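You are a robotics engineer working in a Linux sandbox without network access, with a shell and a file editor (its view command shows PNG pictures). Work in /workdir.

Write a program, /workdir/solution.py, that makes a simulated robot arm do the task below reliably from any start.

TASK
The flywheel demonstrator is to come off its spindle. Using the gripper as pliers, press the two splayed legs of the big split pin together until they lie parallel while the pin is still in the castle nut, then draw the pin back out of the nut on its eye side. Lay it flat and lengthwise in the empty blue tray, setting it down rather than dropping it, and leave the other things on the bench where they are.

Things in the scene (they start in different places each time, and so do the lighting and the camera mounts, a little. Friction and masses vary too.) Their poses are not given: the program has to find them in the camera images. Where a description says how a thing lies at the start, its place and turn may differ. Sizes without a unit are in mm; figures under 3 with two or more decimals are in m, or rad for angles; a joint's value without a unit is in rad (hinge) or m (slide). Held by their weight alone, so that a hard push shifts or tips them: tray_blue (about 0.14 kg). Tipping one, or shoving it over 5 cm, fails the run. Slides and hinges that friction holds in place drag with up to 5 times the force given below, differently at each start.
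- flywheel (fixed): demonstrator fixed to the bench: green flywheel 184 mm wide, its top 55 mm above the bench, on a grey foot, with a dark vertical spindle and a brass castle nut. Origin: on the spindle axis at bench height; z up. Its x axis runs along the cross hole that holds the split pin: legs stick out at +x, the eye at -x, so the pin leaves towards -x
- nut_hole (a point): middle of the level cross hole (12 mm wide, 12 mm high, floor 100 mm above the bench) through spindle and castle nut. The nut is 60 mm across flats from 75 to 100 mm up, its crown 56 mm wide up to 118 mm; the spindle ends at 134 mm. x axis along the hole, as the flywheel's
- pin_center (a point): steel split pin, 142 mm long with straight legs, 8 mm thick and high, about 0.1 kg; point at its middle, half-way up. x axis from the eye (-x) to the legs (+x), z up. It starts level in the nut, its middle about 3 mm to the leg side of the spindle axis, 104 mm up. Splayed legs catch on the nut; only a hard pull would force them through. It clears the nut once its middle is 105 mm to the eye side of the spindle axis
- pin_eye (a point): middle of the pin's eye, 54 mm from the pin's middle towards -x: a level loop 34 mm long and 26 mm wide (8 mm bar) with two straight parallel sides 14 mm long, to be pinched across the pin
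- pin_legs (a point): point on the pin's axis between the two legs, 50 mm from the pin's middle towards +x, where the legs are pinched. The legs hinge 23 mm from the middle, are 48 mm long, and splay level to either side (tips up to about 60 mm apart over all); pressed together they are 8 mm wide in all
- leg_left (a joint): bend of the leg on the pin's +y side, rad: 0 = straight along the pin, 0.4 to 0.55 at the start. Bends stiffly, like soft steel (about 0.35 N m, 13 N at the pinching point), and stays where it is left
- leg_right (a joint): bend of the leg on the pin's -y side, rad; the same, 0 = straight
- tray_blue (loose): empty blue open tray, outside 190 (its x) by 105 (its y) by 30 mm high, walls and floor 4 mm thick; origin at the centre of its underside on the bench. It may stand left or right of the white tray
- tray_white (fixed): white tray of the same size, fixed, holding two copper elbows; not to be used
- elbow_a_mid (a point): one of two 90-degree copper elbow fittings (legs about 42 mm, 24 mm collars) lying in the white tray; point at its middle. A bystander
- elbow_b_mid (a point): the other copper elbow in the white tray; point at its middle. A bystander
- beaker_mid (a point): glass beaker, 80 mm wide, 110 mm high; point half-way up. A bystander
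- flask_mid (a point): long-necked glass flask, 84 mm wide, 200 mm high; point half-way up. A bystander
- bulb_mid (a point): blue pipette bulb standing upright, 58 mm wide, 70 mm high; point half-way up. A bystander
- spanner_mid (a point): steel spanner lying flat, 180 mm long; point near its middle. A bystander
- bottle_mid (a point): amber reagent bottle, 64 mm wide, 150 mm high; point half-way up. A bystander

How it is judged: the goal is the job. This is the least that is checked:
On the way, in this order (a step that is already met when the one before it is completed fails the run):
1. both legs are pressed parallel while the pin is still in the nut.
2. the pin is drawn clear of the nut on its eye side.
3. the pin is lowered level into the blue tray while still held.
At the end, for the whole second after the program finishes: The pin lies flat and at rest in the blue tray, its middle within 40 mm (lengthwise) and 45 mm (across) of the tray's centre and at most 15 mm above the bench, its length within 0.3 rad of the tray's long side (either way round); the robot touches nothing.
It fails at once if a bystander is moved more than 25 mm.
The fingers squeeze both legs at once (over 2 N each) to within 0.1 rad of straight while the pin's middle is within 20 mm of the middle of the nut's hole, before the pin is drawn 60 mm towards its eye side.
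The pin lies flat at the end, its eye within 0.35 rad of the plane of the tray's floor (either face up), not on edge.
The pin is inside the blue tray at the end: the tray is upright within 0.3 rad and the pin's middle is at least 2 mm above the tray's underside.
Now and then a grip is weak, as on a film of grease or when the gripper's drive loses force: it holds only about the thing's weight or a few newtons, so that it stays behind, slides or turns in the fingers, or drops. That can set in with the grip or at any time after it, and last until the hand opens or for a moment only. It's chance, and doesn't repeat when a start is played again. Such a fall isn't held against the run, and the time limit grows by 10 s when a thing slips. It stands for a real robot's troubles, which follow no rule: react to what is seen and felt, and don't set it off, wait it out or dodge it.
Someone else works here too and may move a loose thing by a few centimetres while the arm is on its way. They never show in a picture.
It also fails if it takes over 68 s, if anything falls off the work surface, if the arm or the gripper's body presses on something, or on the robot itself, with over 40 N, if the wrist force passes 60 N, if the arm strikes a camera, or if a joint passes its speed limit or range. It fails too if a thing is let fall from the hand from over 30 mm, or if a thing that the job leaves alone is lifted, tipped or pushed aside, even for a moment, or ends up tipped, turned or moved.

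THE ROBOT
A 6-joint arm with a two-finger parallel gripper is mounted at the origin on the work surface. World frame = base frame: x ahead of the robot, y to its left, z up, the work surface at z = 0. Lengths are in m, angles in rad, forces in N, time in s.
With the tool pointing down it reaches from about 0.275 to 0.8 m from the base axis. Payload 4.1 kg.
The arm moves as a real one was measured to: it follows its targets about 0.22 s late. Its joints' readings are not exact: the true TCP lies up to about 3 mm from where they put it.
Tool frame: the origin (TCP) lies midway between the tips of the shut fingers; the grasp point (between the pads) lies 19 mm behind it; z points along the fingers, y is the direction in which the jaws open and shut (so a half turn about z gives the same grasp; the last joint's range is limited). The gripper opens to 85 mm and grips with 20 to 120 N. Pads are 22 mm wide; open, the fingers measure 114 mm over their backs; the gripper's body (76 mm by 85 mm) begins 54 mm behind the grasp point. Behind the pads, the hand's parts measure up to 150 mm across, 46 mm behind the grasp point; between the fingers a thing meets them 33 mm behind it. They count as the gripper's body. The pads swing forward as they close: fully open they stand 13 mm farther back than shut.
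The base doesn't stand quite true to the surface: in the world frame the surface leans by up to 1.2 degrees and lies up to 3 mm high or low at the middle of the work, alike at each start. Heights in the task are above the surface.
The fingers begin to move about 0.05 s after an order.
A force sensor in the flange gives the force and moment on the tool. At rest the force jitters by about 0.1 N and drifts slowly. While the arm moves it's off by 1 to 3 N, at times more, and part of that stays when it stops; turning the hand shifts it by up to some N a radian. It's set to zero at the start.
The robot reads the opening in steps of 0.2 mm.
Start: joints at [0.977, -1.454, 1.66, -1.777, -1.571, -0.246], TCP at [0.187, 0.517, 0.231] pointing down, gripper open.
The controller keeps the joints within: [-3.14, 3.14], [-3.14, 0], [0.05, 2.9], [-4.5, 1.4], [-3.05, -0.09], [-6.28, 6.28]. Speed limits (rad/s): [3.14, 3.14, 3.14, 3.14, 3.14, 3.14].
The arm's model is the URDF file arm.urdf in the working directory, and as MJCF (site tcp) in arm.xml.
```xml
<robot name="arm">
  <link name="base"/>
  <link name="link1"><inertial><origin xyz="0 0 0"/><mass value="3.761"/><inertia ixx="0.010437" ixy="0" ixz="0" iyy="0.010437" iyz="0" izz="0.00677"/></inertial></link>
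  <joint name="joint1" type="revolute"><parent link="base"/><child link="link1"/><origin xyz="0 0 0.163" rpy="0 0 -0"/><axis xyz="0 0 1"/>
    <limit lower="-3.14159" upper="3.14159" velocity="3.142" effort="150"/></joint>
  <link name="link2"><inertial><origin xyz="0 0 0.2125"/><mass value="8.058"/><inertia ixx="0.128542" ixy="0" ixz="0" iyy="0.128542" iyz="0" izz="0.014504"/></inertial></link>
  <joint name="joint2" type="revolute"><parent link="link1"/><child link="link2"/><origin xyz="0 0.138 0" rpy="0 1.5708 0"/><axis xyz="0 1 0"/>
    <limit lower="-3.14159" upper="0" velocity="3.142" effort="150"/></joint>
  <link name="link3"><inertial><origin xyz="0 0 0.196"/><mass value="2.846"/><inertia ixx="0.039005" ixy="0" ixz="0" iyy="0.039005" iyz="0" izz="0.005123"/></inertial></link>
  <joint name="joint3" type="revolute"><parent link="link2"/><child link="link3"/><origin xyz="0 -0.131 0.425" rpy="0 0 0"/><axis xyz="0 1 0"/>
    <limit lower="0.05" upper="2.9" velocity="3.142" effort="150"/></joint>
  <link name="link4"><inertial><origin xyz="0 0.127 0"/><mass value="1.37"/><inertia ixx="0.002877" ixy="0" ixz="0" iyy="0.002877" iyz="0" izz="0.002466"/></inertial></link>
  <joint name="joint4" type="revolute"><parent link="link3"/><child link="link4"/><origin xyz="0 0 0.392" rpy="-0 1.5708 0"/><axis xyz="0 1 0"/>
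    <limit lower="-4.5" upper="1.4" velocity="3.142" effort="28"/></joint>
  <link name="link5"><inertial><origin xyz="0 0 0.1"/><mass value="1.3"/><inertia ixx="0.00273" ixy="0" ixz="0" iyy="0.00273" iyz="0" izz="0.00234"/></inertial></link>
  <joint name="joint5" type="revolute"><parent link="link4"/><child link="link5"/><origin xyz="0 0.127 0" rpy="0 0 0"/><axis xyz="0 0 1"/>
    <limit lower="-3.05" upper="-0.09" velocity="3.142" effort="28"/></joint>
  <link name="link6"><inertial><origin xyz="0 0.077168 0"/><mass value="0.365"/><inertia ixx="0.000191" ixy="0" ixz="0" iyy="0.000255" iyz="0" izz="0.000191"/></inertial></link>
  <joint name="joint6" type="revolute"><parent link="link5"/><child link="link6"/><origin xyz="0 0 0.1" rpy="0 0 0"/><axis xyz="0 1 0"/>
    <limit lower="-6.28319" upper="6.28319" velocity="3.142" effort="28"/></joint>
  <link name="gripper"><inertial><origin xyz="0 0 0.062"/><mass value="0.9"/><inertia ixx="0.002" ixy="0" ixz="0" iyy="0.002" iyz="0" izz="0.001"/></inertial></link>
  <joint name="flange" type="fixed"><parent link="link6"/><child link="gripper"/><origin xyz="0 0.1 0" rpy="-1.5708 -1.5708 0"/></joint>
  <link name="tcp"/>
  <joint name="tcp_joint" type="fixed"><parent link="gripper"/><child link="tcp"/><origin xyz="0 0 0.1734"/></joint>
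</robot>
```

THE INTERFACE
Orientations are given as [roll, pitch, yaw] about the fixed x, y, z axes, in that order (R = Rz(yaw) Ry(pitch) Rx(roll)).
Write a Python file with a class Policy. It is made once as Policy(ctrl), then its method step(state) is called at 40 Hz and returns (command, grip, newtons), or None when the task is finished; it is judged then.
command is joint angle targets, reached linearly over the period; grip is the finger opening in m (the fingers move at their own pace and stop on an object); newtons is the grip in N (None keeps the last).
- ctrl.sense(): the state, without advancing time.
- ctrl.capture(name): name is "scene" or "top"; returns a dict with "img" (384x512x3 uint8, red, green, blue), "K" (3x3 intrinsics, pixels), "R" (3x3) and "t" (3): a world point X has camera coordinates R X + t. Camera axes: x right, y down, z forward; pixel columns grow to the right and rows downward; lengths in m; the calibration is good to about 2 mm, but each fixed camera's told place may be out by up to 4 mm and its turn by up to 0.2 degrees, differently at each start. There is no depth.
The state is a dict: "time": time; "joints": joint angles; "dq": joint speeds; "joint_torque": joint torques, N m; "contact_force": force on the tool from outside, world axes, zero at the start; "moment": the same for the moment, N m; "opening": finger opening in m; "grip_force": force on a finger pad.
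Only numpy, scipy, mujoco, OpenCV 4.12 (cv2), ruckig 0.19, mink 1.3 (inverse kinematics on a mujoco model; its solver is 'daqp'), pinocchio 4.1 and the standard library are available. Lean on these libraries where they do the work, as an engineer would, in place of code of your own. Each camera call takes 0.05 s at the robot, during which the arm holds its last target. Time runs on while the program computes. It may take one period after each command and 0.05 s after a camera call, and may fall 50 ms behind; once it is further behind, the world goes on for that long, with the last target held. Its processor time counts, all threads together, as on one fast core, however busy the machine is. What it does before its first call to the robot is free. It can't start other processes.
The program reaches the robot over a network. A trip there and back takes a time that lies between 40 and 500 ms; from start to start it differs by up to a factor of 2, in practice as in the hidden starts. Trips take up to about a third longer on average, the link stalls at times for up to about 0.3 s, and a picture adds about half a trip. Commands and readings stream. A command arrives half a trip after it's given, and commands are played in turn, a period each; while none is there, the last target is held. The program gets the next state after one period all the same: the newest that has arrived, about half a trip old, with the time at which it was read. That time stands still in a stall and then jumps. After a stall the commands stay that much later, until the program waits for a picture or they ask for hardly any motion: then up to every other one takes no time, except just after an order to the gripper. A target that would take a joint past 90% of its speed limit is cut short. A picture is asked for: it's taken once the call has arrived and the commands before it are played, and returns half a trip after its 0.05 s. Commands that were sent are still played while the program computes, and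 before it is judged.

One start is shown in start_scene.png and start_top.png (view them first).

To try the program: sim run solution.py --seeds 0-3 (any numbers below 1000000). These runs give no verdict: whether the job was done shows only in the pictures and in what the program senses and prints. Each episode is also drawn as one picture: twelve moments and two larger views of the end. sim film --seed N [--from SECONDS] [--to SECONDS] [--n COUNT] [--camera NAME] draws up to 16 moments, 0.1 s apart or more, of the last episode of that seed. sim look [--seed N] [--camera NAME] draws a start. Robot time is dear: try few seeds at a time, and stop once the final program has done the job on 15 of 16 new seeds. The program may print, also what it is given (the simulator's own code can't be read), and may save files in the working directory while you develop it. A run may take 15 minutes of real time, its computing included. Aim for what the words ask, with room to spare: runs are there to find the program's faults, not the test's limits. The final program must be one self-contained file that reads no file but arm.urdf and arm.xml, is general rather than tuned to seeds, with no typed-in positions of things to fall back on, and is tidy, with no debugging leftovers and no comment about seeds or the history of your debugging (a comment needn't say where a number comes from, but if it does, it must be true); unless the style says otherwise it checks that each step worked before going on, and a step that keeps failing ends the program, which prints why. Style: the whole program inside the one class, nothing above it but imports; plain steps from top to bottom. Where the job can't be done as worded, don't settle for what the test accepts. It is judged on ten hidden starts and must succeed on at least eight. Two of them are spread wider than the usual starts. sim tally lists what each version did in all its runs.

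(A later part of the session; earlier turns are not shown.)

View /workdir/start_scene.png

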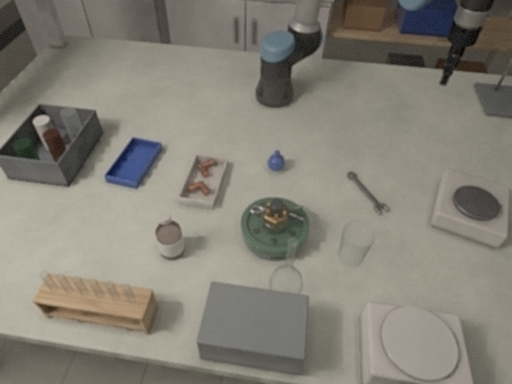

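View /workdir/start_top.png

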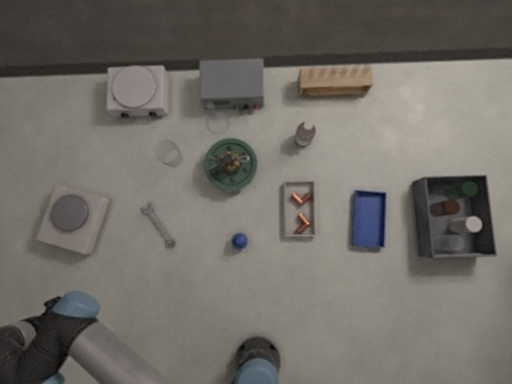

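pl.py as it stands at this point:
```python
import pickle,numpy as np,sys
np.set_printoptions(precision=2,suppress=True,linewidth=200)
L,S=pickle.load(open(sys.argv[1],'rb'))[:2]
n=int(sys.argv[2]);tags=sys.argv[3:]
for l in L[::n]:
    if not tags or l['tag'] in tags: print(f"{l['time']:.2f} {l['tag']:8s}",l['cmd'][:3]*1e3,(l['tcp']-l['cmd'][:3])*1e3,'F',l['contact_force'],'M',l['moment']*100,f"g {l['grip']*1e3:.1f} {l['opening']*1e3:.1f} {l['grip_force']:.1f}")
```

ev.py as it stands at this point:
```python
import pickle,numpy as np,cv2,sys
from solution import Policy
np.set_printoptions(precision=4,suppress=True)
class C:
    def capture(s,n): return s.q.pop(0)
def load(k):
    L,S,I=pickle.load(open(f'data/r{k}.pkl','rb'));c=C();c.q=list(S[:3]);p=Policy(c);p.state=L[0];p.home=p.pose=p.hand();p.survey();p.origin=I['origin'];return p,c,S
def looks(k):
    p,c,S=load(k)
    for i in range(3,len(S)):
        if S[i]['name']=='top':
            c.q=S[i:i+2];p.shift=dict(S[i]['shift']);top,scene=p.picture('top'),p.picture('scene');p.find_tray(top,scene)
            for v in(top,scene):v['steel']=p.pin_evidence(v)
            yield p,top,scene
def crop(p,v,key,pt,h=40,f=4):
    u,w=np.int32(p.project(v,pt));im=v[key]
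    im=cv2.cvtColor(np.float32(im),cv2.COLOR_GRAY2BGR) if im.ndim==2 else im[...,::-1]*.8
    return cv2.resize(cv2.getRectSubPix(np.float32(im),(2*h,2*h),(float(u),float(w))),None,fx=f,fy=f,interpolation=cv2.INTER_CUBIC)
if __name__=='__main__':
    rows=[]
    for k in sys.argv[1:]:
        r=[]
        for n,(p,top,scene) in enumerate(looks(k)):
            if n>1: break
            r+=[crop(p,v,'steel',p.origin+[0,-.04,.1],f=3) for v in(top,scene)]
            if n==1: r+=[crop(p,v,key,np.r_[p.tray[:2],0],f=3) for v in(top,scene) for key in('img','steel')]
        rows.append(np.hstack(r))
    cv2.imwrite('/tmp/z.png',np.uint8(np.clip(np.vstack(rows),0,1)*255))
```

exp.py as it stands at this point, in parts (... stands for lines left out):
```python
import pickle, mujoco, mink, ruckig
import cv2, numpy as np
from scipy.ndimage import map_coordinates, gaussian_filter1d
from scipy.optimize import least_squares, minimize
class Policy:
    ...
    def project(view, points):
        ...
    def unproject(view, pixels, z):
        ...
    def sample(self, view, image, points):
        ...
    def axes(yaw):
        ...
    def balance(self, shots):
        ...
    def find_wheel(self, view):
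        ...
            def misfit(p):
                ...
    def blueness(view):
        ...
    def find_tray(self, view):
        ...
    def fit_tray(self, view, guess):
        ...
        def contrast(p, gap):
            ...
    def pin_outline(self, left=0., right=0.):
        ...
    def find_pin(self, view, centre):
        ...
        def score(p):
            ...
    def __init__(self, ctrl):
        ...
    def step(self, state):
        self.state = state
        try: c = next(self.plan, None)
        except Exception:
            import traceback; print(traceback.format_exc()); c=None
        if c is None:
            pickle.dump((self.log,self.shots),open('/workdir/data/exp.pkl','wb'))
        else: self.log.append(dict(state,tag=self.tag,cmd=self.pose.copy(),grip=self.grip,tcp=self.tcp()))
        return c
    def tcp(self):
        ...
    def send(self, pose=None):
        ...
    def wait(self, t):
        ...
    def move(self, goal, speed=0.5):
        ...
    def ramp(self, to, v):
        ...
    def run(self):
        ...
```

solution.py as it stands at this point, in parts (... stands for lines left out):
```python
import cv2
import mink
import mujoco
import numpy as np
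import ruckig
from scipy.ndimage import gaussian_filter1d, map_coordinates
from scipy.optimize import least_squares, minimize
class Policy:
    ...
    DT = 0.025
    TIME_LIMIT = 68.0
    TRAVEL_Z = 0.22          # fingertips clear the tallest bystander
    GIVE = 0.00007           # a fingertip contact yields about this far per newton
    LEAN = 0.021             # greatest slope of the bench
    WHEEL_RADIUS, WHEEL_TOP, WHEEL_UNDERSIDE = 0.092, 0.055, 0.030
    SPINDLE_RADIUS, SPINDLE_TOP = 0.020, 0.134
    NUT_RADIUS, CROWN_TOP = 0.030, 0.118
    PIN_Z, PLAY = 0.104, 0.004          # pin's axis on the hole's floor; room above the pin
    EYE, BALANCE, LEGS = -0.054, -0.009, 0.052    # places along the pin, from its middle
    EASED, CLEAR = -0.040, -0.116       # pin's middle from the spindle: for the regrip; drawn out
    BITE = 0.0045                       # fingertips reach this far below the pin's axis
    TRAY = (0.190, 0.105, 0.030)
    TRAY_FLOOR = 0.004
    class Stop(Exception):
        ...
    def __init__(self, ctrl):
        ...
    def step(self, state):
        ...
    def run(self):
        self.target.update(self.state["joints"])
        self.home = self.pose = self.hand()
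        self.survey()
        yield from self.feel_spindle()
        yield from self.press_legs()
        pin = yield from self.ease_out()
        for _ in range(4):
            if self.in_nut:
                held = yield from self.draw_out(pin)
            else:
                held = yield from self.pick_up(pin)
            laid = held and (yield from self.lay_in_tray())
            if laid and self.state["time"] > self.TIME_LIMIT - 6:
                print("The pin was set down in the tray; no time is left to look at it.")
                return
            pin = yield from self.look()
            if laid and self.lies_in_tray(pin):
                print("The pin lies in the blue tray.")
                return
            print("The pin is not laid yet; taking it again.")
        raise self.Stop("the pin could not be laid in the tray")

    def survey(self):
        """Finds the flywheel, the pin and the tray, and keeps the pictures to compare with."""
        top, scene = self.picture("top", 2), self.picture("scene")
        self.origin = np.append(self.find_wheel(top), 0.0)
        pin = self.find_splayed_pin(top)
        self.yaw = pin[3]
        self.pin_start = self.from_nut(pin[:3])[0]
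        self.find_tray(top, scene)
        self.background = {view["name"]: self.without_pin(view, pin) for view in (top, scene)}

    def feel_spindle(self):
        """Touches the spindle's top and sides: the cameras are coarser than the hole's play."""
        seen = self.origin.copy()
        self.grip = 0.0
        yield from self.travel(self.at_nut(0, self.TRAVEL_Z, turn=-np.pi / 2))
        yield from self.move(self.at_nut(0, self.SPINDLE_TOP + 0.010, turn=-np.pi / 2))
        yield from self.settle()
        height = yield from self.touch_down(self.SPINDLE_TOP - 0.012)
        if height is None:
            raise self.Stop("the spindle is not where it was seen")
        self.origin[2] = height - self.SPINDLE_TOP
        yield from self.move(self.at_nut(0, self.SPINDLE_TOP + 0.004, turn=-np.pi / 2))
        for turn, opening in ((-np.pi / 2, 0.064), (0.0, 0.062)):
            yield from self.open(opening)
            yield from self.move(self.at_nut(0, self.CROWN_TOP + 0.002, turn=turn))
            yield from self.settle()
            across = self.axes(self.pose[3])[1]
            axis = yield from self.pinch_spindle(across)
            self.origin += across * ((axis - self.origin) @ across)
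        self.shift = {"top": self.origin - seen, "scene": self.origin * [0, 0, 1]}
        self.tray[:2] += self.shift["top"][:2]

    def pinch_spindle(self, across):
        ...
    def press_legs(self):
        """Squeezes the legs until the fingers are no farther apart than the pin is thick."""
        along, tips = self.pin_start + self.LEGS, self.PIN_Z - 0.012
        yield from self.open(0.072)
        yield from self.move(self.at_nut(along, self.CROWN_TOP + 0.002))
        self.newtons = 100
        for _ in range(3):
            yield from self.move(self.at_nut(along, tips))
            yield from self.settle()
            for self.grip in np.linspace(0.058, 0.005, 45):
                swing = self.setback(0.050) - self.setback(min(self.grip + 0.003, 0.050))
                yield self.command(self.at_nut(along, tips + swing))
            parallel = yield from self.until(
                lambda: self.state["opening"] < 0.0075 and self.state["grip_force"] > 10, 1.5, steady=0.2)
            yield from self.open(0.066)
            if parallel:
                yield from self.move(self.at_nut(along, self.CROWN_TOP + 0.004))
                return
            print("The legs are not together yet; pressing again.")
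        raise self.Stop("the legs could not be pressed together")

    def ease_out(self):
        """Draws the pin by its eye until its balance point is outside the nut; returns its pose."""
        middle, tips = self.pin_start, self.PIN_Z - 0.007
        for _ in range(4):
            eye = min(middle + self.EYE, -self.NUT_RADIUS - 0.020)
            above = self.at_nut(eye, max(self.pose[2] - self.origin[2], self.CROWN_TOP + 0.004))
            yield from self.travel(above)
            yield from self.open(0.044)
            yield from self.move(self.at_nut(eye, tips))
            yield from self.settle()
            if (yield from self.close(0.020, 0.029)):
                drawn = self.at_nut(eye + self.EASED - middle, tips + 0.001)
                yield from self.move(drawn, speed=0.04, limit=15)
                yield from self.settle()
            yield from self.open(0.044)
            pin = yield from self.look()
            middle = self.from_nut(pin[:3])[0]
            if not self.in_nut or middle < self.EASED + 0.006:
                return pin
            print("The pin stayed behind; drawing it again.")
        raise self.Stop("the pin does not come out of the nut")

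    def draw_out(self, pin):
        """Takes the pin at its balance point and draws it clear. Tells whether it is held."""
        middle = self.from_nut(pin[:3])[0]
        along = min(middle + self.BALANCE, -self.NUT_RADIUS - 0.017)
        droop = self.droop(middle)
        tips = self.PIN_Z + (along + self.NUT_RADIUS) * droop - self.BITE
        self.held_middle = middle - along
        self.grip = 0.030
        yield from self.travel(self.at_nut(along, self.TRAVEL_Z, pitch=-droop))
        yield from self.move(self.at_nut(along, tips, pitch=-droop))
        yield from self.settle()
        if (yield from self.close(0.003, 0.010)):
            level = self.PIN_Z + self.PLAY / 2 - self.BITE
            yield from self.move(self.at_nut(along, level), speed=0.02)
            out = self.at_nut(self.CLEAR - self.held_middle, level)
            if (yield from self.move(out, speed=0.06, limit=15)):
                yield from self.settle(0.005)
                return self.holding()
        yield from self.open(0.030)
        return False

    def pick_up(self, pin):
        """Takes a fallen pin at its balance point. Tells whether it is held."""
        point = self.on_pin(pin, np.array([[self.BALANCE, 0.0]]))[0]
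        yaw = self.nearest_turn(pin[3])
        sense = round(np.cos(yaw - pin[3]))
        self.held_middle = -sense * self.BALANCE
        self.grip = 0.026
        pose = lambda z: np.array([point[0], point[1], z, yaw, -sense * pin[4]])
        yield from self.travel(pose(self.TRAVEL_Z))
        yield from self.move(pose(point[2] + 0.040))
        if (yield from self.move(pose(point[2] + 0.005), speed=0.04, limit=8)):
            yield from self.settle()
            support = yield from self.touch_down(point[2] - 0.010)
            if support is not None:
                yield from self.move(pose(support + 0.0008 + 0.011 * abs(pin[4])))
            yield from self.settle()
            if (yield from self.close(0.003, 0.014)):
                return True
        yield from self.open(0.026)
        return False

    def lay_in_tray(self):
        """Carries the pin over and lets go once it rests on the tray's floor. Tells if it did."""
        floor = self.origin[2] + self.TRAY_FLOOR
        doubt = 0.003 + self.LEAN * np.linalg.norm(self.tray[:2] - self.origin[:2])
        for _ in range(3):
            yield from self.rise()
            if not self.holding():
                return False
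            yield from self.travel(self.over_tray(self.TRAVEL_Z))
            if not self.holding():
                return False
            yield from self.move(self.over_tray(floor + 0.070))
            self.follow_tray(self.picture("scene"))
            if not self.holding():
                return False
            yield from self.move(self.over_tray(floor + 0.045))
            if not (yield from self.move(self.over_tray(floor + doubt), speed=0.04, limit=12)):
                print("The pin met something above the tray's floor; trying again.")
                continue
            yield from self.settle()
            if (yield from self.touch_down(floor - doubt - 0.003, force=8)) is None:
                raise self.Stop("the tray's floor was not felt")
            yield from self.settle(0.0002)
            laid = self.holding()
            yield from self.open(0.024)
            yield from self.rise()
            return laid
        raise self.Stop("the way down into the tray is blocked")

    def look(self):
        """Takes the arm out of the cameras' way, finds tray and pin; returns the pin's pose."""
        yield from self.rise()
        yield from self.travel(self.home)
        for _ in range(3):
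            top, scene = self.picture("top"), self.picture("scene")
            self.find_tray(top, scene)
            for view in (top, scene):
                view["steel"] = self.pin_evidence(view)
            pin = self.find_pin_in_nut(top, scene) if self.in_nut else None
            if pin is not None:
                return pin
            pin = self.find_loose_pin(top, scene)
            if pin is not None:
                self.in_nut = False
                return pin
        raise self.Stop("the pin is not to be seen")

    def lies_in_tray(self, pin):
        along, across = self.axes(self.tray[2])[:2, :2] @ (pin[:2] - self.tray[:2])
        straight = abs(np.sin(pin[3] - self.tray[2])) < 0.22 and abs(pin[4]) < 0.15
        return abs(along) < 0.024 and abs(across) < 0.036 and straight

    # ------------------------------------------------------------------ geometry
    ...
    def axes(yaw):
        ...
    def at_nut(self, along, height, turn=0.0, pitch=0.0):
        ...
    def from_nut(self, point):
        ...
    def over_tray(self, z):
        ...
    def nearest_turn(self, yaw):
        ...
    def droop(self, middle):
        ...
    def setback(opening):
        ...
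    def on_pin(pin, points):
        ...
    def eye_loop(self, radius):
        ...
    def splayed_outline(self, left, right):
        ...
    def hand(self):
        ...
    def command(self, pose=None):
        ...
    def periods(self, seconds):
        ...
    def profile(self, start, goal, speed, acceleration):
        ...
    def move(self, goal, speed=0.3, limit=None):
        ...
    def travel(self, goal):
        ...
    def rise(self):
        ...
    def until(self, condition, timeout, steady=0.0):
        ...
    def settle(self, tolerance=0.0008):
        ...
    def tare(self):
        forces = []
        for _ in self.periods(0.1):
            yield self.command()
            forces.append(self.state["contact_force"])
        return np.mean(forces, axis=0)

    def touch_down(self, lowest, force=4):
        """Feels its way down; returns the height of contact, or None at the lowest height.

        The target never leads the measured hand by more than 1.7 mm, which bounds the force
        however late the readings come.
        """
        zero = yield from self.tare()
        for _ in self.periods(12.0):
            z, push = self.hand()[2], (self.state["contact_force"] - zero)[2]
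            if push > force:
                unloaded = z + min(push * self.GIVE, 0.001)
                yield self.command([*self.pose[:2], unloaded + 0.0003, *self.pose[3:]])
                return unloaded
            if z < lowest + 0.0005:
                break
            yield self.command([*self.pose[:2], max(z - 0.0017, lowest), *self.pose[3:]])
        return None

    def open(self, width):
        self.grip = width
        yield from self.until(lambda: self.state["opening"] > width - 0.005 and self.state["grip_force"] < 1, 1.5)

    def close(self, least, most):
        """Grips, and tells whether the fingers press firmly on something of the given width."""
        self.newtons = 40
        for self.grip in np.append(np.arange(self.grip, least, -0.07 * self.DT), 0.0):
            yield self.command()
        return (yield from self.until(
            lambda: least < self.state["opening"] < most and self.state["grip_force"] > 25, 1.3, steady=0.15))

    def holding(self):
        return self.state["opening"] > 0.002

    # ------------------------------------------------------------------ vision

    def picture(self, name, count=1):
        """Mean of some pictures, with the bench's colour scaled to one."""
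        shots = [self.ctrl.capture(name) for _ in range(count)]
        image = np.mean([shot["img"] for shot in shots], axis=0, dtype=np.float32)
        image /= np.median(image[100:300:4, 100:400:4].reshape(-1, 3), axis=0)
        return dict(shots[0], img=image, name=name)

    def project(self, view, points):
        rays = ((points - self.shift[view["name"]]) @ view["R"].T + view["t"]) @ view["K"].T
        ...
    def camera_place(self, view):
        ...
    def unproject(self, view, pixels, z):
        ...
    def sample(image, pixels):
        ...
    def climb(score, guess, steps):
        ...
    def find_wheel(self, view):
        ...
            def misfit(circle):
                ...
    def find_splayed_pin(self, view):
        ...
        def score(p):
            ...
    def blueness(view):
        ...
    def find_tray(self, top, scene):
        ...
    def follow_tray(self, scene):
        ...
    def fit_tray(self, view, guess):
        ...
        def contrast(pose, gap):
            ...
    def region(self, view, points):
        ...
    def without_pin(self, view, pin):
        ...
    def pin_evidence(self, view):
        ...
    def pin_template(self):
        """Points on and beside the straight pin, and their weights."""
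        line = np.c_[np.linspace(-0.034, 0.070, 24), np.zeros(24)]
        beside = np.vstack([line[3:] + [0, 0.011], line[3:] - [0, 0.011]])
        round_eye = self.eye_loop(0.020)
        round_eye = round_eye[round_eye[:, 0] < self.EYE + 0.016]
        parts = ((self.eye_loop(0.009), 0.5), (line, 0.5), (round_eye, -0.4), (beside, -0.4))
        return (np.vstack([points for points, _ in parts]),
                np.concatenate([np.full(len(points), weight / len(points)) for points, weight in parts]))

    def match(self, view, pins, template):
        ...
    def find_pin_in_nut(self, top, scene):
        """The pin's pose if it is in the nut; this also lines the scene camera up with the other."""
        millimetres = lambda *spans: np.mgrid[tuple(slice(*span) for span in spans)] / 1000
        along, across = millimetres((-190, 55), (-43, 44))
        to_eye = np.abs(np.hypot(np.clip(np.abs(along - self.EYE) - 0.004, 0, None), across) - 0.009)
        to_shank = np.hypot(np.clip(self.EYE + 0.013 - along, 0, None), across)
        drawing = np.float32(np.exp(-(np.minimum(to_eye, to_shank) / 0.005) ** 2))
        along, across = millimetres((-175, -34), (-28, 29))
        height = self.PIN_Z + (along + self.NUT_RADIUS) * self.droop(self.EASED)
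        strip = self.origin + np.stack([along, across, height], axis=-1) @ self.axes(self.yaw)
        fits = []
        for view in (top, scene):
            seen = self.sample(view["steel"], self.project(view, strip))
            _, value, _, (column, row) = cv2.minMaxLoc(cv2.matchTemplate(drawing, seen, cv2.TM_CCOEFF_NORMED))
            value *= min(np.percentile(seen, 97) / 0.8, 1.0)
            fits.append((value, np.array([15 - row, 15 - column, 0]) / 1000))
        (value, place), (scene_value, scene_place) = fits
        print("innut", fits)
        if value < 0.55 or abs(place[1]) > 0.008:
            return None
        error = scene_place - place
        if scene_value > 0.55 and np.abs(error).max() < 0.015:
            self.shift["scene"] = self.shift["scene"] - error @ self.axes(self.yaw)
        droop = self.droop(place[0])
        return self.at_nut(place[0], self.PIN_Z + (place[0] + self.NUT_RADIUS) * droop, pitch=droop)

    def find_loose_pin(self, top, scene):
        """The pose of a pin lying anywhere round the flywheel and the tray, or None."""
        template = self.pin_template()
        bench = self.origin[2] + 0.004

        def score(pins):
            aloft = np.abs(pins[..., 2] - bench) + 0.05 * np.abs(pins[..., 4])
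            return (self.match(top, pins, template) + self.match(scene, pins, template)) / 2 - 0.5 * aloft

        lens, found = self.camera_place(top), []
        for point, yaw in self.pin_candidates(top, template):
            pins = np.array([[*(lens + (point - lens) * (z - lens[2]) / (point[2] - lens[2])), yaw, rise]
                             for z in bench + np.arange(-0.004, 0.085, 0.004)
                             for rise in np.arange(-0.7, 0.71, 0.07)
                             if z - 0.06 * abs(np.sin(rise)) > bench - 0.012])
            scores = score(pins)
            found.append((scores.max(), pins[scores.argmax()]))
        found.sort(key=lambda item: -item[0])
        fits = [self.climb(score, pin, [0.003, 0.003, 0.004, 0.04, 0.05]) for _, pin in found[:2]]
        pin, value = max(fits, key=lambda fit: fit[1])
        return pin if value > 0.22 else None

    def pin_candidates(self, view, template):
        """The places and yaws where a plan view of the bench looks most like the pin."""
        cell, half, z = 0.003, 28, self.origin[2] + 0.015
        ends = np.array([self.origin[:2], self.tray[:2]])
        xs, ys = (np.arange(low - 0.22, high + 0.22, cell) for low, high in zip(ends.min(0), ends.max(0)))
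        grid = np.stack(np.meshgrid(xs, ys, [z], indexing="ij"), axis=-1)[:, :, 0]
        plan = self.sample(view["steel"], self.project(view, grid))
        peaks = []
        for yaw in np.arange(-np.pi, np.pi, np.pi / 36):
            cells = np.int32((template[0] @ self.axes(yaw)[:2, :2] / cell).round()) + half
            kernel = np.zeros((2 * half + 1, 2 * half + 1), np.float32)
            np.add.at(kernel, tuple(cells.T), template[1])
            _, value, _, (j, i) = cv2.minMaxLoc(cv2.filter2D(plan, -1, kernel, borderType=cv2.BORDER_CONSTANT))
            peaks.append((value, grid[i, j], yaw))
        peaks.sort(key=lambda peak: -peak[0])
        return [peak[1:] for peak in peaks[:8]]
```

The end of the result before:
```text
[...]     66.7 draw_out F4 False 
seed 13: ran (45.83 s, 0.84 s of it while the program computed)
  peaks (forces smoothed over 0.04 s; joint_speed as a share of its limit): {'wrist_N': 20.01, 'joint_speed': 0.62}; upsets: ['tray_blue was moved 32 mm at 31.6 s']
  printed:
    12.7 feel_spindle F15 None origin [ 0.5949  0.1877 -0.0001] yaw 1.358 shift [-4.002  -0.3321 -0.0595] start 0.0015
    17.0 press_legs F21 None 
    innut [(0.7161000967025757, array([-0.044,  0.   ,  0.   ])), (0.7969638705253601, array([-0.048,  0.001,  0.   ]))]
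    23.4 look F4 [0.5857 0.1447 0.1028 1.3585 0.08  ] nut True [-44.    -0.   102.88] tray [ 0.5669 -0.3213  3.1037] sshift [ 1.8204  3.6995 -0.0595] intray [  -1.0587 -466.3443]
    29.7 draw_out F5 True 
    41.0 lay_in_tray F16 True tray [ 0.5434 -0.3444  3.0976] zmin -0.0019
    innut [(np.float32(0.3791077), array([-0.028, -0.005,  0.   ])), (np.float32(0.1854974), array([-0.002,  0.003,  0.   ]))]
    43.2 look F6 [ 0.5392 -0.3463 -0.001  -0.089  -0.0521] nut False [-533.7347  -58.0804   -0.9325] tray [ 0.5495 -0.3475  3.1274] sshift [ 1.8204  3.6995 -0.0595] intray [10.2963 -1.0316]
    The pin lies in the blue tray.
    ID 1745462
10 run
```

```bash
cd /workdir; python3 pl.py data/r1701471.pkl 3 lay_in_tray | tail -45 | cut -c1-150; python3 - <<'E'
import pickle,numpy as np,glob
np.set_printoptions(precision=3,suppress=True)
for f in glob.glob('data/r*.pkl'):
    L,S,I=pickle.load(open(f,'rb'));L=[l for l in L if l['tag']=='lay_in_tray']
    if not L: continue
    k=[i for i,l in enumerate(L) if l['grip']>.02][0]
    ft=lambda s:np.mean([np.r_[l['contact_force'],l['moment']] for l in s],0)
    k2=[i for i,l in enumerate(L) if i>k and l['opening']>.02][0]
    a=ft([l for l in L[k-100:k] if l['tcp'][2]>L[k]['tcp'][2]+.002]);b=ft(L[k2:k2+8]);print(f,a-b, max(l['grip_force'] for l in L),min(l['grip_force'] for l in L[:k]))
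E
sim film --seed 4 --from 41 --to 60 --n 4 --camera top
```

View /workdir/pics/film_32_4.png

```text
40.27 lay_in_tray [ 580.17 -190.09    8.04] [-0.06  0.04  1.7 ] F [-0.4  -3.25 -0.79] M [-5.7   0.36 -2.77] g 0.0 5.6 41.1
40.36 lay_in_tray [ 580.17 -190.09    7.67] [-0.07  0.04  1.7 ] F [-0.66 -3.44 -0.87] M [-5.46  0.61 -3.38] g 0.0 5.6 41.1
40.43 lay_in_tray [ 580.17 -190.09    7.4 ] [-0.06  0.04  1.7 ] F [-0.56 -3.66 -1.05] M [-5.72 -0.41 -2.46] g 0.0 5.6 41.1
40.51 lay_in_tray [ 580.17 -190.09    7.12] [-0.06  0.04  1.7 ] F [-0.46 -3.48 -0.97] M [-6.4   0.9  -2.71] g 0.0 5.6 41.1
40.58 lay_in_tray [ 580.17 -190.09    6.85] [-0.06  0.04  1.7 ] F [-0.62 -3.35 -0.94] M [-5.6   0.21 -1.94] g 0.0 5.6 41.1
40.66 lay_in_tray [ 580.17 -190.09    6.5 ] [-0.06  0.05  1.7 ] F [-0.5  -3.28 -1.12] M [-5.24 -0.18 -3.73] g 0.0 5.6 41.1
40.73 lay_in_tray [ 580.17 -190.09    6.21] [-0.07  0.04  1.7 ] F [-0.71 -3.33 -1.03] M [-5.66  0.16 -3.98] g 0.0 5.6 41.1
40.81 lay_in_tray [ 580.17 -190.09    5.88] [-0.07  0.04  1.7 ] F [-0.36 -3.04 -1.09] M [-6.47  0.56 -2.63] g 0.0 5.6 41.1
40.88 lay_in_tray [ 580.17 -190.09    5.59] [-0.07  0.04  1.7 ] F [-0.38 -3.57 -0.84] M [-5.68  0.63 -3.45] g 0.0 5.6 41.1
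40.96 lay_in_tray [ 580.17 -190.09    5.3 ] [-0.06  0.04  1.7 ] F [-0.1  -3.45 -0.43] M [-6.06 -0.44 -2.89] g 0.0 5.6 41.1
41.02 lay_in_tray [ 580.17 -190.09    5.05] [-0.04  0.04  1.7 ] F [-0.13 -3.31 -0.86] M [-4.7   0.73 -3.9 ] g 0.0 5.6 41.2
41.11 lay_in_tray [ 580.17 -190.09    4.74] [-0.02  0.01  1.7 ] F [-0.25 -3.53 -0.18] M [-5.83  0.03 -3.06] g 0.0 5.6 41.2
41.18 lay_in_tray [ 580.17 -190.09    4.46] [-0.    0.01  1.7 ] F [-0.24 -3.58  0.55] M [-6.39  0.06 -4.4 ] g 0.0 5.6 41.3
41.25 lay_in_tray [ 580.17 -190.09    4.22] [0.02 0.   1.7 ] F [ 0.08 -3.51  0.63] M [-5.93  0.13 -2.67] g 0.0 5.6 41.3
41.33 lay_in_tray [ 580.17 -190.09    3.95] [ 0.04 -0.01  1.7 ] F [-0.27 -3.27  0.97] M [-6.1  -1.34 -2.4 ] g 0.0 5.6 41.3
41.40 lay_in_tray [ 580.17 -190.09    3.69] [ 0.06 -0.02  1.7 ] F [-0.07 -3.24  1.14] M [-6.29 -1.55 -3.51] g 0.0 5.6 41.4
41.48 lay_in_tray [ 580.17 -190.09    3.42] [ 0.09 -0.04  1.7 ] F [ 0.07 -3.46  1.76] M [-4.99 -2.62 -2.93] g 0.0 5.6 41.4
41.54 lay_in_tray [ 580.17 -190.09    3.22] [ 0.1  -0.04  1.7 ] F [-0.33 -3.37  1.8 ] M [-4.82 -1.31 -2.96] g 0.0 5.6 41.5
41.62 lay_in_tray [ 580.17 -190.09    5.64] [ 0.15 -0.08 -0.86] F [-2.31 -2.3   7.07] M [20.85 56.34 -3.64] g 0.0 5.6 42.1
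41.71 lay_in_tray [ 580.17 -190.09    5.64] [ 0.26 -0.15 -0.93] F [-2.75 -2.19  9.68] M [25.92 73.92 -3.14] g 0.0 5.6 42.5
41.78 lay_in_tray [ 580.17 -190.09    5.64] [ 0.36 -0.22 -0.98] F [-3.82 -2.06 11.92] M [30.92 90.37 -4.28] g 0.0 5.6 42.9
41.86 lay_in_tray [ 580.17 -190.09    5.64] [ 0.47 -0.3  -1.03] F [-3.88 -1.86 14.68] M [ 36.07 105.13  -5.53] g 0.0 5.6 43.2
41.92 lay_in_tray [ 580.17 -190.09    5.64] [ 0.5  -0.31 -0.97] F [-2.25 -2.97 10.63] M [14.25 60.67 -4.07] g 0.0 5.6 42.8
42.00 lay_in_tray [ 580.17 -190.09    5.64] [ 0.33 -0.2  -0.79] F [ 0.1  -3.51  1.91] M [-9.31 -3.16 -1.32] g 0.0 5.6 41.5
42.08 lay_in_tray [ 580.17 -190.09    5.64] [ 0.14 -0.09 -0.56] F [-0.08 -3.75  1.01] M [-10.17   0.76  -2.47] g 0.0 5.6 41.4
42.15 lay_in_tray [ 580.17 -190.09    5.64] [ 0.1  -0.06 -0.3 ] F [ 0.19 -3.73  0.64] M [-10.73  -0.35  -2.13] g 0.0 5.6 41.4
42.23 lay_in_tray [ 580.17 -190.09    5.64] [ 0.09 -0.06 -0.11] F [-0.07 -3.91  0.38] M [-11.22   0.76  -2.11] g 24.0 5.6 41.3
42.30 lay_in_tray [ 580.17 -190.09    5.64] [ 0.06 -0.04 -0.04] F [-0.16 -3.51  0.42] M [-11.88   1.67  -1.44] g 24.0 5.6 41.3
42.38 lay_in_tray [ 580.17 -190.09    5.64] [ 0.05 -0.05  0.01] F [-0.35 -3.88  0.27] M [-11.24   1.26  -3.12] g 24.0 5.6 41.3
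42.45 lay_in_tray [ 580.17 -190.09    5.64] [ 0.05 -0.04  0.04] F [-0.63 -3.95  0.1 ] M [-11.57   0.99  -2.59] g 24.0 5.6 41.3
42.52 lay_in_tray [ 580.17 -190.09    5.64] [ 0.01 -0.01 -0.  ] F [-0.77 -3.89 -0.15] M [-6.23  1.19 -2.26] g 24.0 14.0 0.0
42.61 lay_in_tray [ 580.17 -190.09    5.89] [ 0.   -0.   -0.25] F [-0.75 -3.6  -0.44] M [-7.73  1.23 -3.35] g 24.0 23.8 0.0
42.68 lay_in_tray [ 580.17 -190.09    9.54] [ 0.01 -0.   -3.91] F [-0.72 -3.59 -0.09] M [-6.91  1.36 -2.89] g 24.0 23.9 0.0
42.75 lay_in_tray [ 580.17 -190.09   20.79] [ -0.01   0.   -15.17] F [-0.23 -3.65 -0.4 ] M [-6.51  1.41 -3.22] g 24.0 23.9 0.0
42.83 lay_in_tray [ 580.17 -190.09   39.64] [  0.   0. -34.] F [-0.57 -3.77  0.02] M [-7.31  1.75 -2.8 ] g 24.0 23.9 0.0
42.91 lay_in_tray [ 580.17 -190.09   61.89] [ -0.01  -0.   -56.22] F [-0.6  -3.57 -0.41] M [-7.16  1.58 -2.4 ] g 24.0 23.9 0.0
42.98 lay_in_tray [ 580.17 -190.09   84.39] [ -0.08   0.04 -78.05] F [-0.56 -3.39 -0.89] M [-7.6   1.14 -2.99] g 24.0 23.9 0.0
43.06 lay_in_tray [ 580.17 -190.09  106.89] [ -0.19   0.09 -97.37] F [-0.61 -3.15 -0.55] M [-6.79  0.38 -2.44] g 24.0 23.9 0.0
43.12 lay_in_tray [ 580.17 -190.09  129.39] [  -0.21    0.1  -113.18] F [-0.24 -3.65 -0.69] M [-6.31  2.36 -2.83] g 24.0 23.9 0.0
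43.19 lay_in_tray [ 580.17 -190.09  151.89] [  -0.04   -0.01 -124.74] F [ 1.3  -3.38 -1.4 ] M [-5.39  1.77 -2.79] g 24.0 23.9 0.0
43.28 lay_in_tray [ 580.17 -190.09  174.38] [   0.39   -0.25 -126.76] F [-0.56 -4.42 -1.36] M [-7.    2.84 -2.66] g 24.0 23.9 0.0
43.36 lay_in_tray [ 580.17 -190.09  195.64] [   0.73   -0.45 -128.4 ] F [-0.54 -2.92 -0.81] M [-6.15  1.33 -2.23] g 24.0 23.9 0.0
43.36 lay_in_tray [ 580.17 -190.09  211.21] [   0.73   -0.45 -143.98] F [-0.54 -2.92 -0.81] M [-6.15  1.33 -2.23] g 24.0 23.9 0.0
43.36 lay_in_tray [ 580.17 -190.09  218.56] [   0.73   -0.45 -151.33] F [-0.54 -2.92 -0.81] M [-6.15  1.33 -2.23] g 24.0 23.9 0.0
43.36 lay_in_tray [ 580.17 -190.09  219.99] [   0.73   -0.45 -152.76] F [-0.54 -2.92 -0.81] M [-6.15  1.33 -2.23] g 24.0 23.9 0.0
data/r1697946.pkl [ 0.279 -0.241 -1.077 -0.011 -0.017 -0.004] 40.88992238044739 39.19294774532318
data/r1705729.pkl [-0.142  0.293 -0.708 -0.01  -0.002 -0.014] 42.359336614608765 39.245338439941406
data/r1701471.pkl [ 0.051  0.345 -0.587  0.014 -0.009  0.003] 43.296503336168826 6.265988275408745
data/r1745456.pkl [-0.497 -0.023 -0.874 -0.001 -0.005 -0.006] 42.215538024902344 39.20423984527588
data/r1737199.pkl [-0.674  0.211 -0.789  0.     0.003  0.003] 45.32387654820923 39.21009957790375
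data/r1731409.pkl [ 0.396  0.244 -0.94   0.037 -0.008  0.001] 25.087311775423586 17.838651537895203
data/r1713555.pkl [ 0.212 -0.005 -0.653  0.012 -0.007 -0.005] 41.49778425693512 39.23088312149048
data/r1694772.pkl [-0.089  0.065 -0.922 -0.    -0.003 -0.002] 40.82393288612366 39.18238878250122
data/r1751839.pkl [ 0.076 -0.022 -0.682  0.01  -0.001  0.003] 41.253781914711 39.22619104385376
data/r1711386.pkl [-0.239 -0.029 -1.061  0.002 -0.002 -0.004] 41.71912288031308 39.20797526836395
data/r1711594.pkl [ 0.087 -0.101 -1.134  0.006 -0.013  0.005] 41.213924288749695 39.22823131084442
data/r1745462.pkl [-0.034  0.37  -1.098  0.005 -0.007 -0.007] 41.110678911209106 39.18945014476776
picture: /workdir/pics/part_0_4.png
```

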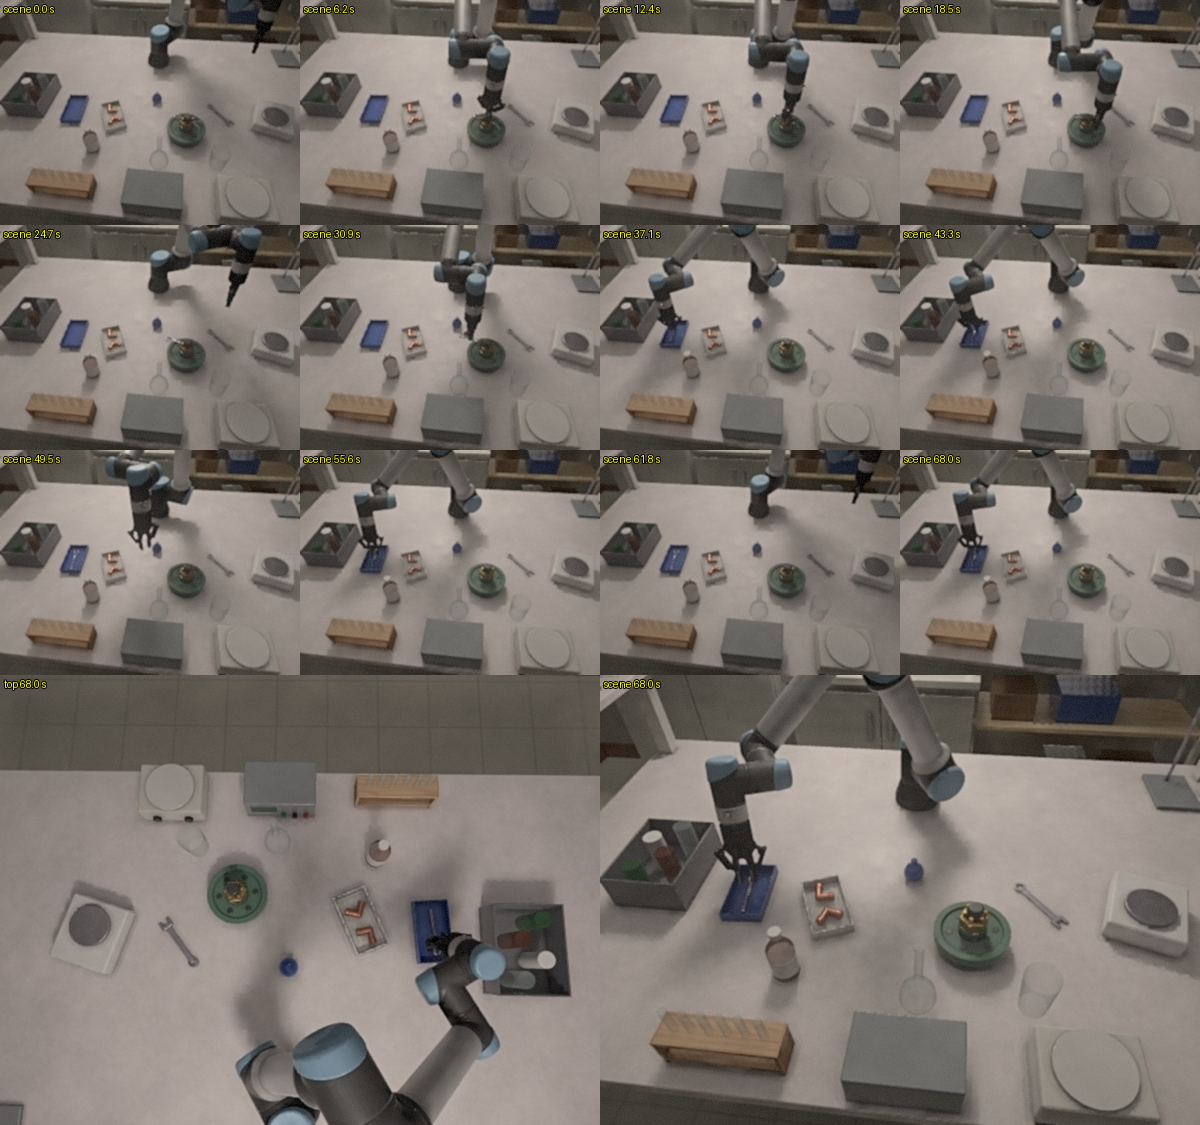

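```bash
cd /workdir; python3 - <<'E'
import pickle,numpy as np,glob
np.set_printoptions(precision=2,suppress=True)
for f in ('1701471','1731409'):
    L,S,I=pickle.load(open(f'data/r{f}.pkl','rb'));last=None;print(f)
    for l in L:
        if l['tag'] in('draw_out','lay_in_tray') and l['grip']==0 and l['time']<43:
            k=(round(l['opening']*1e3,1),round(l['grip_force']/2))
            if k!=last: print(f"{l['time']:.2f}",l['tag'],l['tcp']*1e3,k[0],round(l['grip_force'],1),l['contact_force'])
            last=k
E
```

```text
1701471
31.60 draw_out [528.9   60.5   96.46] 22.1 0.0 [-0.33 -0.26  0.55]
31.62 draw_out [528.9   60.49  96.46] 20.3 0.0 [-0.05 -0.17  0.61]
31.65 draw_out [528.9   60.49  96.46] 18.6 0.0 [ 0.02 -0.1   0.41]
31.68 draw_out [528.9   60.5   96.46] 16.5 0.0 [-0.05 -0.07  0.15]
31.71 draw_out [528.9   60.5   96.45] 14.7 0.0 [-0.02 -0.09  0.35]
31.73 draw_out [528.9   60.5   96.44] 13.4 0.0 [0.01 0.   0.24]
31.76 draw_out [528.9   60.49  96.45] 11.2 0.0 [-0.07 -0.08  0.43]
31.78 draw_out [528.9   60.5   96.44] 9.4 0.0 [-0.27  0.05  0.45]
31.80 draw_out [528.9   60.49  96.45] 8.1 0.8 [-0.96  0.23  0.99]
31.83 draw_out [528.92  60.49  96.46] 6.6 38.0 [-0.01 -0.11  1.73]
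31.86 draw_out [528.96  60.48  96.51] 6.4 39.5 [-0.57 -0.04  1.46]
36.66 lay_in_tray [ 577.23 -187.34  219.53] 7.3 20.2 [-0.64 -2.75 -1.11]
36.67 lay_in_tray [ 577.3  -187.65  219.29] 7.6 11.2 [-0.51 -3.03 -0.94]
36.71 lay_in_tray [ 577.43 -188.16  218.48] 7.6 10.1 [-0.68 -3.13 -0.31]
36.73 lay_in_tray [ 577.49 -188.46  217.41] 7.8 7.7 [-0.34 -3.15  0.41]
36.76 lay_in_tray [ 577.59 -188.72  215.94] 7.8 6.3 [-0.85 -3.92  1.07]
36.78 lay_in_tray [ 577.69 -188.94  213.92] 5.6 41.4 [-0.89 -2.66  0.32]
41.83 lay_in_tray [ 580.6  -190.36    4.62] 5.6 43.1 [-4.06 -1.95 13.92]
41.92 lay_in_tray [ 580.67 -190.41    4.66] 5.6 42.8 [-2.25 -2.97 10.63]
1731409
28.68 draw_out [481.02  99.95  96.02] 19.1 0.0 [-0.26  0.22 -0.17]
28.71 draw_out [481.01  99.94  96.01] 17.5 0.0 [-0.4   0.38 -0.12]
28.73 draw_out [481.02  99.94  96.01] 16.5 0.0 [-0.4   0.26 -0.12]
28.75 draw_out [481.01  99.94  96.01] 14.7 0.0 [-0.07  0.28 -0.19]
28.77 draw_out [481.01  99.95  96.  ] 13.0 0.0 [-0.13  0.08 -0.24]
28.81 draw_out [481.01  99.95  96.  ] 10.4 0.0 [-0.46  0.05 -0.22]
28.83 draw_out [481.01  99.94  96.  ] 8.7 0.0 [-0.27  0.33 -0.34]
28.86 draw_out [481.02  99.94  96.  ] 7.1 20.4 [-0.6  -0.19  0.66]
28.88 draw_out [481.04  99.93  96.03] 6.4 39.5 [-0.65 -0.06  0.97]
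29.13 draw_out [481.04  99.93  96.05] 6.6 38.6 [-0.73  0.2   0.87]
29.16 draw_out [481.03  99.93  96.03] 7.3 18.9 [-0.36  0.14 -0.3 ]
39.58 lay_in_tray [ 530.15 -164.85    0.06] 7.3 19.5 [-3.31  0.18  4.04]
39.65 lay_in_tray [ 530.34 -164.96   -0.03] 7.3 21.6 [-3.39  0.37  8.01]
```

```bash
cd /workdir; python3 - <<'E'
s=open('solution.py').read()
def rep(a,b):
    global s
    assert s.count(a)==1,(a,s.count(a)); s=s.replace(a,b)
def block(a,b,new):
    global s
    i=s.index(a);j=s.index(b,i);s=s[:i]+new+s[j:]
block("        pin = yield from self.ease_out()","    def survey",'''        pin = yield from self.ease_out()
        for attempt in range(4):
            if self.in_nut:
                held = yield from self.draw_out(pin)
            else:
                held = yield from self.pick_up(pin, opening=0.016 if attempt == 2 else 0.024)
            laid = held and (yield from self.lay_in_tray())
            if laid and self.state["time"] > self.TIME_LIMIT - 7:
                print("The pin was set down in the tray; no time is left to look at it.")
                return
            pin = yield from self.look()
            if laid and self.lies_in_tray(pin):
                print("The pin lies in the blue tray.")
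                return
            if laid and self.state["time"] > self.TIME_LIMIT - 20:
                raise self.Stop("the pin seems to lie askew, and no time is left to lay it again")
            print("The pin is not laid yet; taking it again.")
        raise self.Stop("the pin could not be laid in the tray")

''')
rep("        self.pin_start = self.from_nut","        self.pin_middle = self.from_nut")
rep("self.pin_start + self.LEGS","self.pin_middle + self.LEGS")
rep("        self.tray[:2] += self.shift[\"top\"][:2]\n","        self.tray[:2] += self.shift[\"top\"][:2]\n        self.bench_points = [self.origin]\n")
block("    def ease_out","    def look(",'''    def ease_out(self):
        """Draws the pin by its eye until its balance point is outside the nut; returns its pose."""
        tips = self.PIN_Z - 0.007
        for _ in range(3):
            eye = min(self.pin_middle + self.EYE, -self.NUT_RADIUS - 0.020)
            yield from self.travel(self.at_nut(eye, self.pose[2] - self.origin[2]))
            yield from self.open(0.044)
            yield from self.move(self.at_nut(eye, tips))
            yield from self.settle()
            if (yield from self.close(0.018, 0.029)):
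                drawn = self.at_nut(eye + self.EASED - self.pin_middle, tips + 0.001)
                yield from self.move(drawn, speed=0.04, limit=15)
                yield from self.settle()
            yield from self.open(0.044)
            pin = yield from self.look()
            if not self.in_nut or self.pin_middle < self.EASED + 0.005:
                return pin
            print("The pin stayed behind; drawing it again.")
        raise self.Stop("the pin does not come out of the nut")

    def draw_out(self, pin):
        """Takes the pin at its balance point and draws it clear. Tells whether it is held."""
        along, droop = min(self.pin_middle + self.BALANCE, -self.NUT_RADIUS - 0.017), pin[4]
        tips = self.PIN_Z + (along + self.NUT_RADIUS) * droop - self.BITE
        level = self.PIN_Z + self.PLAY / 2 - self.BITE
        self.held_middle = self.pin_middle - along
        self.grip = 0.030
        yield from self.travel(self.at_nut(along, self.TRAVEL_Z, pitch=-droop))
        yield from self.move(self.at_nut(along, tips, pitch=-droop))
        yield from self.settle()
        if (yield from self.close(0.003, 0.010)):
            yield from self.move(self.at_nut(along, level), speed=0.02)
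            if (yield from self.move(self.at_nut(self.CLEAR - self.held_middle, level), speed=0.06, limit=15)):
                yield from self.settle(0.005)
                return self.holding()
        yield from self.open(0.030)
        return False

    def pick_up(self, pin, opening):
        """Takes a fallen pin at its balance point, feeling down past any rim. Tells if it is held."""
        point = self.on_pin(pin, np.array([[self.BALANCE, 0.0]]))[0]
        yaw = self.nearest_turn(pin[3])
        sense = round(np.cos(yaw - pin[3]))
        pose = lambda z: np.array([point[0], point[1], z, yaw, -sense * pin[4]])
        by_wheel = np.linalg.norm(point[:2] - self.origin[:2]) < self.WHEEL_RADIUS + 0.030
        rim = self.origin[2] + (self.WHEEL_TOP if by_wheel else self.TRAY[2])
        self.held_middle = -sense * self.BALANCE
        self.grip = opening
        yield from self.travel(pose(self.TRAVEL_Z))
        yield from self.move(pose(max(point[2], rim) + 0.007))
        yield from self.settle(0.0015)
        support = yield from self.touch_down(point[2] - 0.014, lead=0.0025)
        if support is not None:
            yield from self.move(pose(support + 0.0006))
            if pin[4] == 0 and abs(support - point[2]) < 0.014 and not by_wheel:
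                self.bench_points.append(pose(support - self.TRAY_FLOOR * self.inside_tray(pin))[:3])
        yield from self.settle(0.0004)
        held = yield from self.close(0.003, 0.014)
        if not held:
            yield from self.open(opening)
        return held

    def lay_in_tray(self):
        """Carries the pin over and lets go once it rests on the tray's floor. Tells if it did."""
        distance = lambda point: np.linalg.norm(point[:2] - self.tray[:2])
        known = min(self.bench_points, key=distance)
        floor, doubt = known[2] + self.TRAY_FLOOR, 0.004 + self.LEAN * distance(known)
        if distance(self.pose) > 0.060:
            yield from self.rise()
            if not self.holding():
                return False
            yield from self.travel(self.over_tray(self.TRAVEL_Z))
        else:
            yield from self.rise(floor + 0.070)
        for _ in range(3):
            if not self.holding():
                return False
            yield from self.move(self.over_tray(floor + 0.070))
            self.follow_tray(self.picture("scene"))
            yield from self.move(self.over_tray(floor + 0.045))
            if not self.holding():
                return False
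            if (yield from self.move(self.over_tray(floor + doubt), speed=0.04, limit=12)):
                break
            print("The pin met something above the tray's floor; trying again.")
        else:
            raise self.Stop("the way down into the tray is blocked")
        yield from self.settle()
        if not self.holding():
            return False
        if (yield from self.touch_down(floor - doubt - 0.003, force=8)) is None:
            raise self.Stop("the tray's floor was not felt")
        yield from self.settle(0.0002)
        laid = self.holding()
        yield from self.open(0.022)
        yield from self.rise()
        return laid

''')
block("    def lies_in_tray","    # ---",'''    def inside_tray(self, pin):
        ends = self.on_pin(pin, np.array([[-0.071, 0.0], [0.071, 0.0]]))[:, :2] - self.tray[:2]
        return bool((np.abs(ends @ self.axes(self.tray[2])[:2, :2].T) < np.divide(self.TRAY[:2], 2)).all())

    def lies_in_tray(self, pin):
        return self.inside_tray(pin) and abs(np.sin(pin[3] - self.tray[2])) < 0.22

''')
block("    def rise(","    def until",'''    def rise(self, z=TRAVEL_Z):
        yield from self.move([*self.pose[:2], max(self.pose[2], z), *self.pose[3:]])

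''')
rep("def touch_down(self, lowest, force=4):","def touch_down(self, lowest, force=4, lead=0.0017):")
rep("The target never leads the measured hand by more than 1.7 mm, which bounds the force","The target keeps a fixed small lead on the measured hand, which bounds the force")
rep("max(z - 0.0017, lowest)","max(z - lead, lowest)")
rep("self.periods(12.0)","self.periods(15.0)")
block("    def close(","    def holding",'''    def close(self, least, most):
        """Grips, and tells whether the fingers press firmly on something of the given width."""
        self.newtons, start = 40, self.grip
        fits = lambda: least < self.state["opening"] < most
        for again in (False, True):
            if again:
                print("The grip is weak; gripping again.")
                yield from self.open(start)
            for self.grip in np.append(np.arange(start, least, -0.07 * self.DT), 0.0):
                yield self.command()
            if (yield from self.until(lambda: fits() and self.state["grip_force"] > 30, 1.2, steady=0.15)):
                return True
            if not fits():
                break
        return False

''')
rep('''        print("innut", fits)
        if value < 0.55 or abs(place[1]) > 0.008:
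            return None
''','''        if value < 0.55 or abs(place[1]) > 0.008 or place[0] > self.pin_middle + 0.012:
            return None
        self.pin_middle = place[0]
''')
rep('''(round_eye, -0.4), (beside, -0.4))''','''(round_eye, -0.4), (beside, -0.4),
                 (np.array([[0.077, 0.0], [0.082, 0.0]]), -0.06))''')
block("    def find_loose_pin","    def pin_candidates",'''    def find_loose_pin(self, top, scene):
        """The pose of a pin lying anywhere round the flywheel and the tray, or None.

        The top camera gives its line of sight and the scene camera its height on that line. Across
        the line between the cameras, their disagreement is left free, so as not to read as height.
        """
        template = self.pin_template()
        bench, lens = self.origin[2] + 0.004, self.camera_place(top)
        sideways = np.cross(self.camera_place(scene) - lens, [0, 0, 1])
        errors = np.outer(np.linspace(-0.009, 0.009, 7), [*sideways / np.linalg.norm(sideways), 0, 0])
        at_height = lambda point, z: lens + (point - lens) * (z - lens[2]) / (point[2] - lens[2])

        def score(pins):
            aloft = np.abs(pins[..., 2] - bench) + 0.05 * np.abs(pins[..., 4])
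            side_view = self.match(scene, pins[..., None, :] + errors, template).max(axis=-1)
            return (self.match(top, pins, template) + side_view) / 2 - 0.7 * aloft

        found = []
        for point, yaw in self.pin_candidates(top, template):
            pins = np.array([[*at_height(point, z), yaw, rise]
                             for z in bench + np.arange(0.0, 0.075, 0.007) for rise in np.linspace(-0.72, 0.72, 13)
                             if z - 0.06 * abs(np.sin(rise)) > bench - 0.010])
            scores = score(pins)
            found.append((scores.max(), pins[scores.argmax()]))
        found.sort(key=lambda item: -item[0])
        fits = [self.climb(score, pin, [0.003, 0.003, 0.004, 0.04, 0.05]) for _, pin in found[:2]]
        pin, value = max(fits, key=lambda fit: fit[1])
        print("loose", pin, value)
        if value < 0.22:
            return None
        flat = np.array([*at_height(pin[:3], bench), pin[3], 0.0])
        if self.inside_tray(flat) or (pin[2] < bench + 0.010 and abs(pin[4]) < 0.13):
            pose = lambda p: np.array([p[0], p[1], bench, p[2], 0.0])
            best, _ = self.climb(lambda p: self.match(top, pose(p), template), flat[[0, 1, 3]], [0.002, 0.002, 0.03])
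            return pose(best)
        return pin

''')
rep("peaks[:8]","peaks[:6]")
open('solution.py','w').write(s)
h=open('harness.txt').read()
h=h.replace("s.pin_start","s.pin_middle").replace("def g(*a):","def g(*a,**kw):").replace("f(*a)","f(*a,**kw)")
h=h.replace("        if c is None:\n","        if st['time']>66.5 and not hasattr(s,'sv'):\n            s.sv=1;k=int(abs(s.shots[0]['t'].sum())*1e6); print('ID',k);pickle.dump((s.log,s.shots,dict(origin=s.origin,yaw=s.yaw)),open(f'/workdir/data/r{k}.pkl','wb'))\n        if c is None:\n")
h=h.replace("            if n!='ease_out'","            if n in('lay_in_tray','draw_out'): x+=' gripF %s'%sorted({round(l['grip_force']/10)*10 for l in s.log[k:] if l['grip']==0 and l['opening']<.008})\n            if n!='ease_out'")
open('harness.txt','w').write(h)
E
python3 - <<'E'
from ev import *
import glob,time
for f in glob.glob('data/r*.pkl'):
    k=f[6:-4]
    for n,(p,top,scene) in enumerate(looks(k)):
        if n==1:
            t=time.time();r=p.find_loose_pin(top,scene);print(k,r,p.lies_in_tray(r),round(time.time()-t,2));break
E
```

```text
loose [ 0.5931 -0.378   0.0054 -0.1624 -0.0003] 0.7884598991349573
1697946 [ 0.5935 -0.3787  0.0015 -0.163   0.    ] True 1.08
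loose [ 0.4392 -0.0862  0.0064  0.0575  0.0341] 0.6275986061696291
1705729 [ 0.4394 -0.0867  0.0039  0.051   0.    ] True 0.69
loose [ 0.5914 -0.1915  0.008  -0.0048  0.0432] 0.5580128343549801
1701471 [ 0.592  -0.1922  0.0029 -0.0086  0.    ] True 0.85
loose [ 0.4121 -0.0814 -0.0006 -3.0347 -0.1006] 0.8034475683004803
1745456 [ 0.4119 -0.0811  0.0036 -3.0417  0.    ] True 0.62
loose [ 0.6325 -0.1545  0.0037 -3.015  -0.001 ] 0.7272287802931406
1737199 [ 0.6323 -0.1538  0.0037 -3.0153  0.    ] True 0.94
loose [ 0.519  -0.1597  0.0058 -3.1395 -0.0006] 0.7286963821516715
1731409 [ 0.5198 -0.1599  0.0028 -3.138   0.    ] True 0.69
loose [ 0.4817 -0.2568  0.0052  0.0874  0.0284] 0.7043810657268396
1713555 [ 0.4823 -0.2578  0.0028  0.0833  0.    ] True 0.65
loose [ 0.5574 -0.4032  0.0023 -3.1977 -0.024 ] 0.7366019947211994
1694772 [ 0.5574 -0.4028  0.0041 -3.2094  0.    ] True 1.01
loose [ 0.4178 -0.4145  0.0015 -0.1013 -0.0714] 0.6720636149069941
1751839 [ 0.4186 -0.4174  0.0031 -0.1479  0.    ] True 0.91
loose [ 0.5609 -0.2469  0.0058  0.0359  0.0176] 0.74132124879259
1711386 [ 0.5617 -0.2474  0.0024  0.0343  0.    ] True 0.73
loose [ 0.5396 -0.3198  0.0041  0.0923 -0.0073] 0.8110900380179417
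1711594 [ 0.5396 -0.3199  0.0023  0.0987  0.    ] True 0.85
loose [ 0.5401 -0.3459  0.004  -0.067   0.0009] 0.8069739331825637
1745462 [ 0.5415 -0.3463  0.0039 -0.0627  0.    ] True 0.89
```

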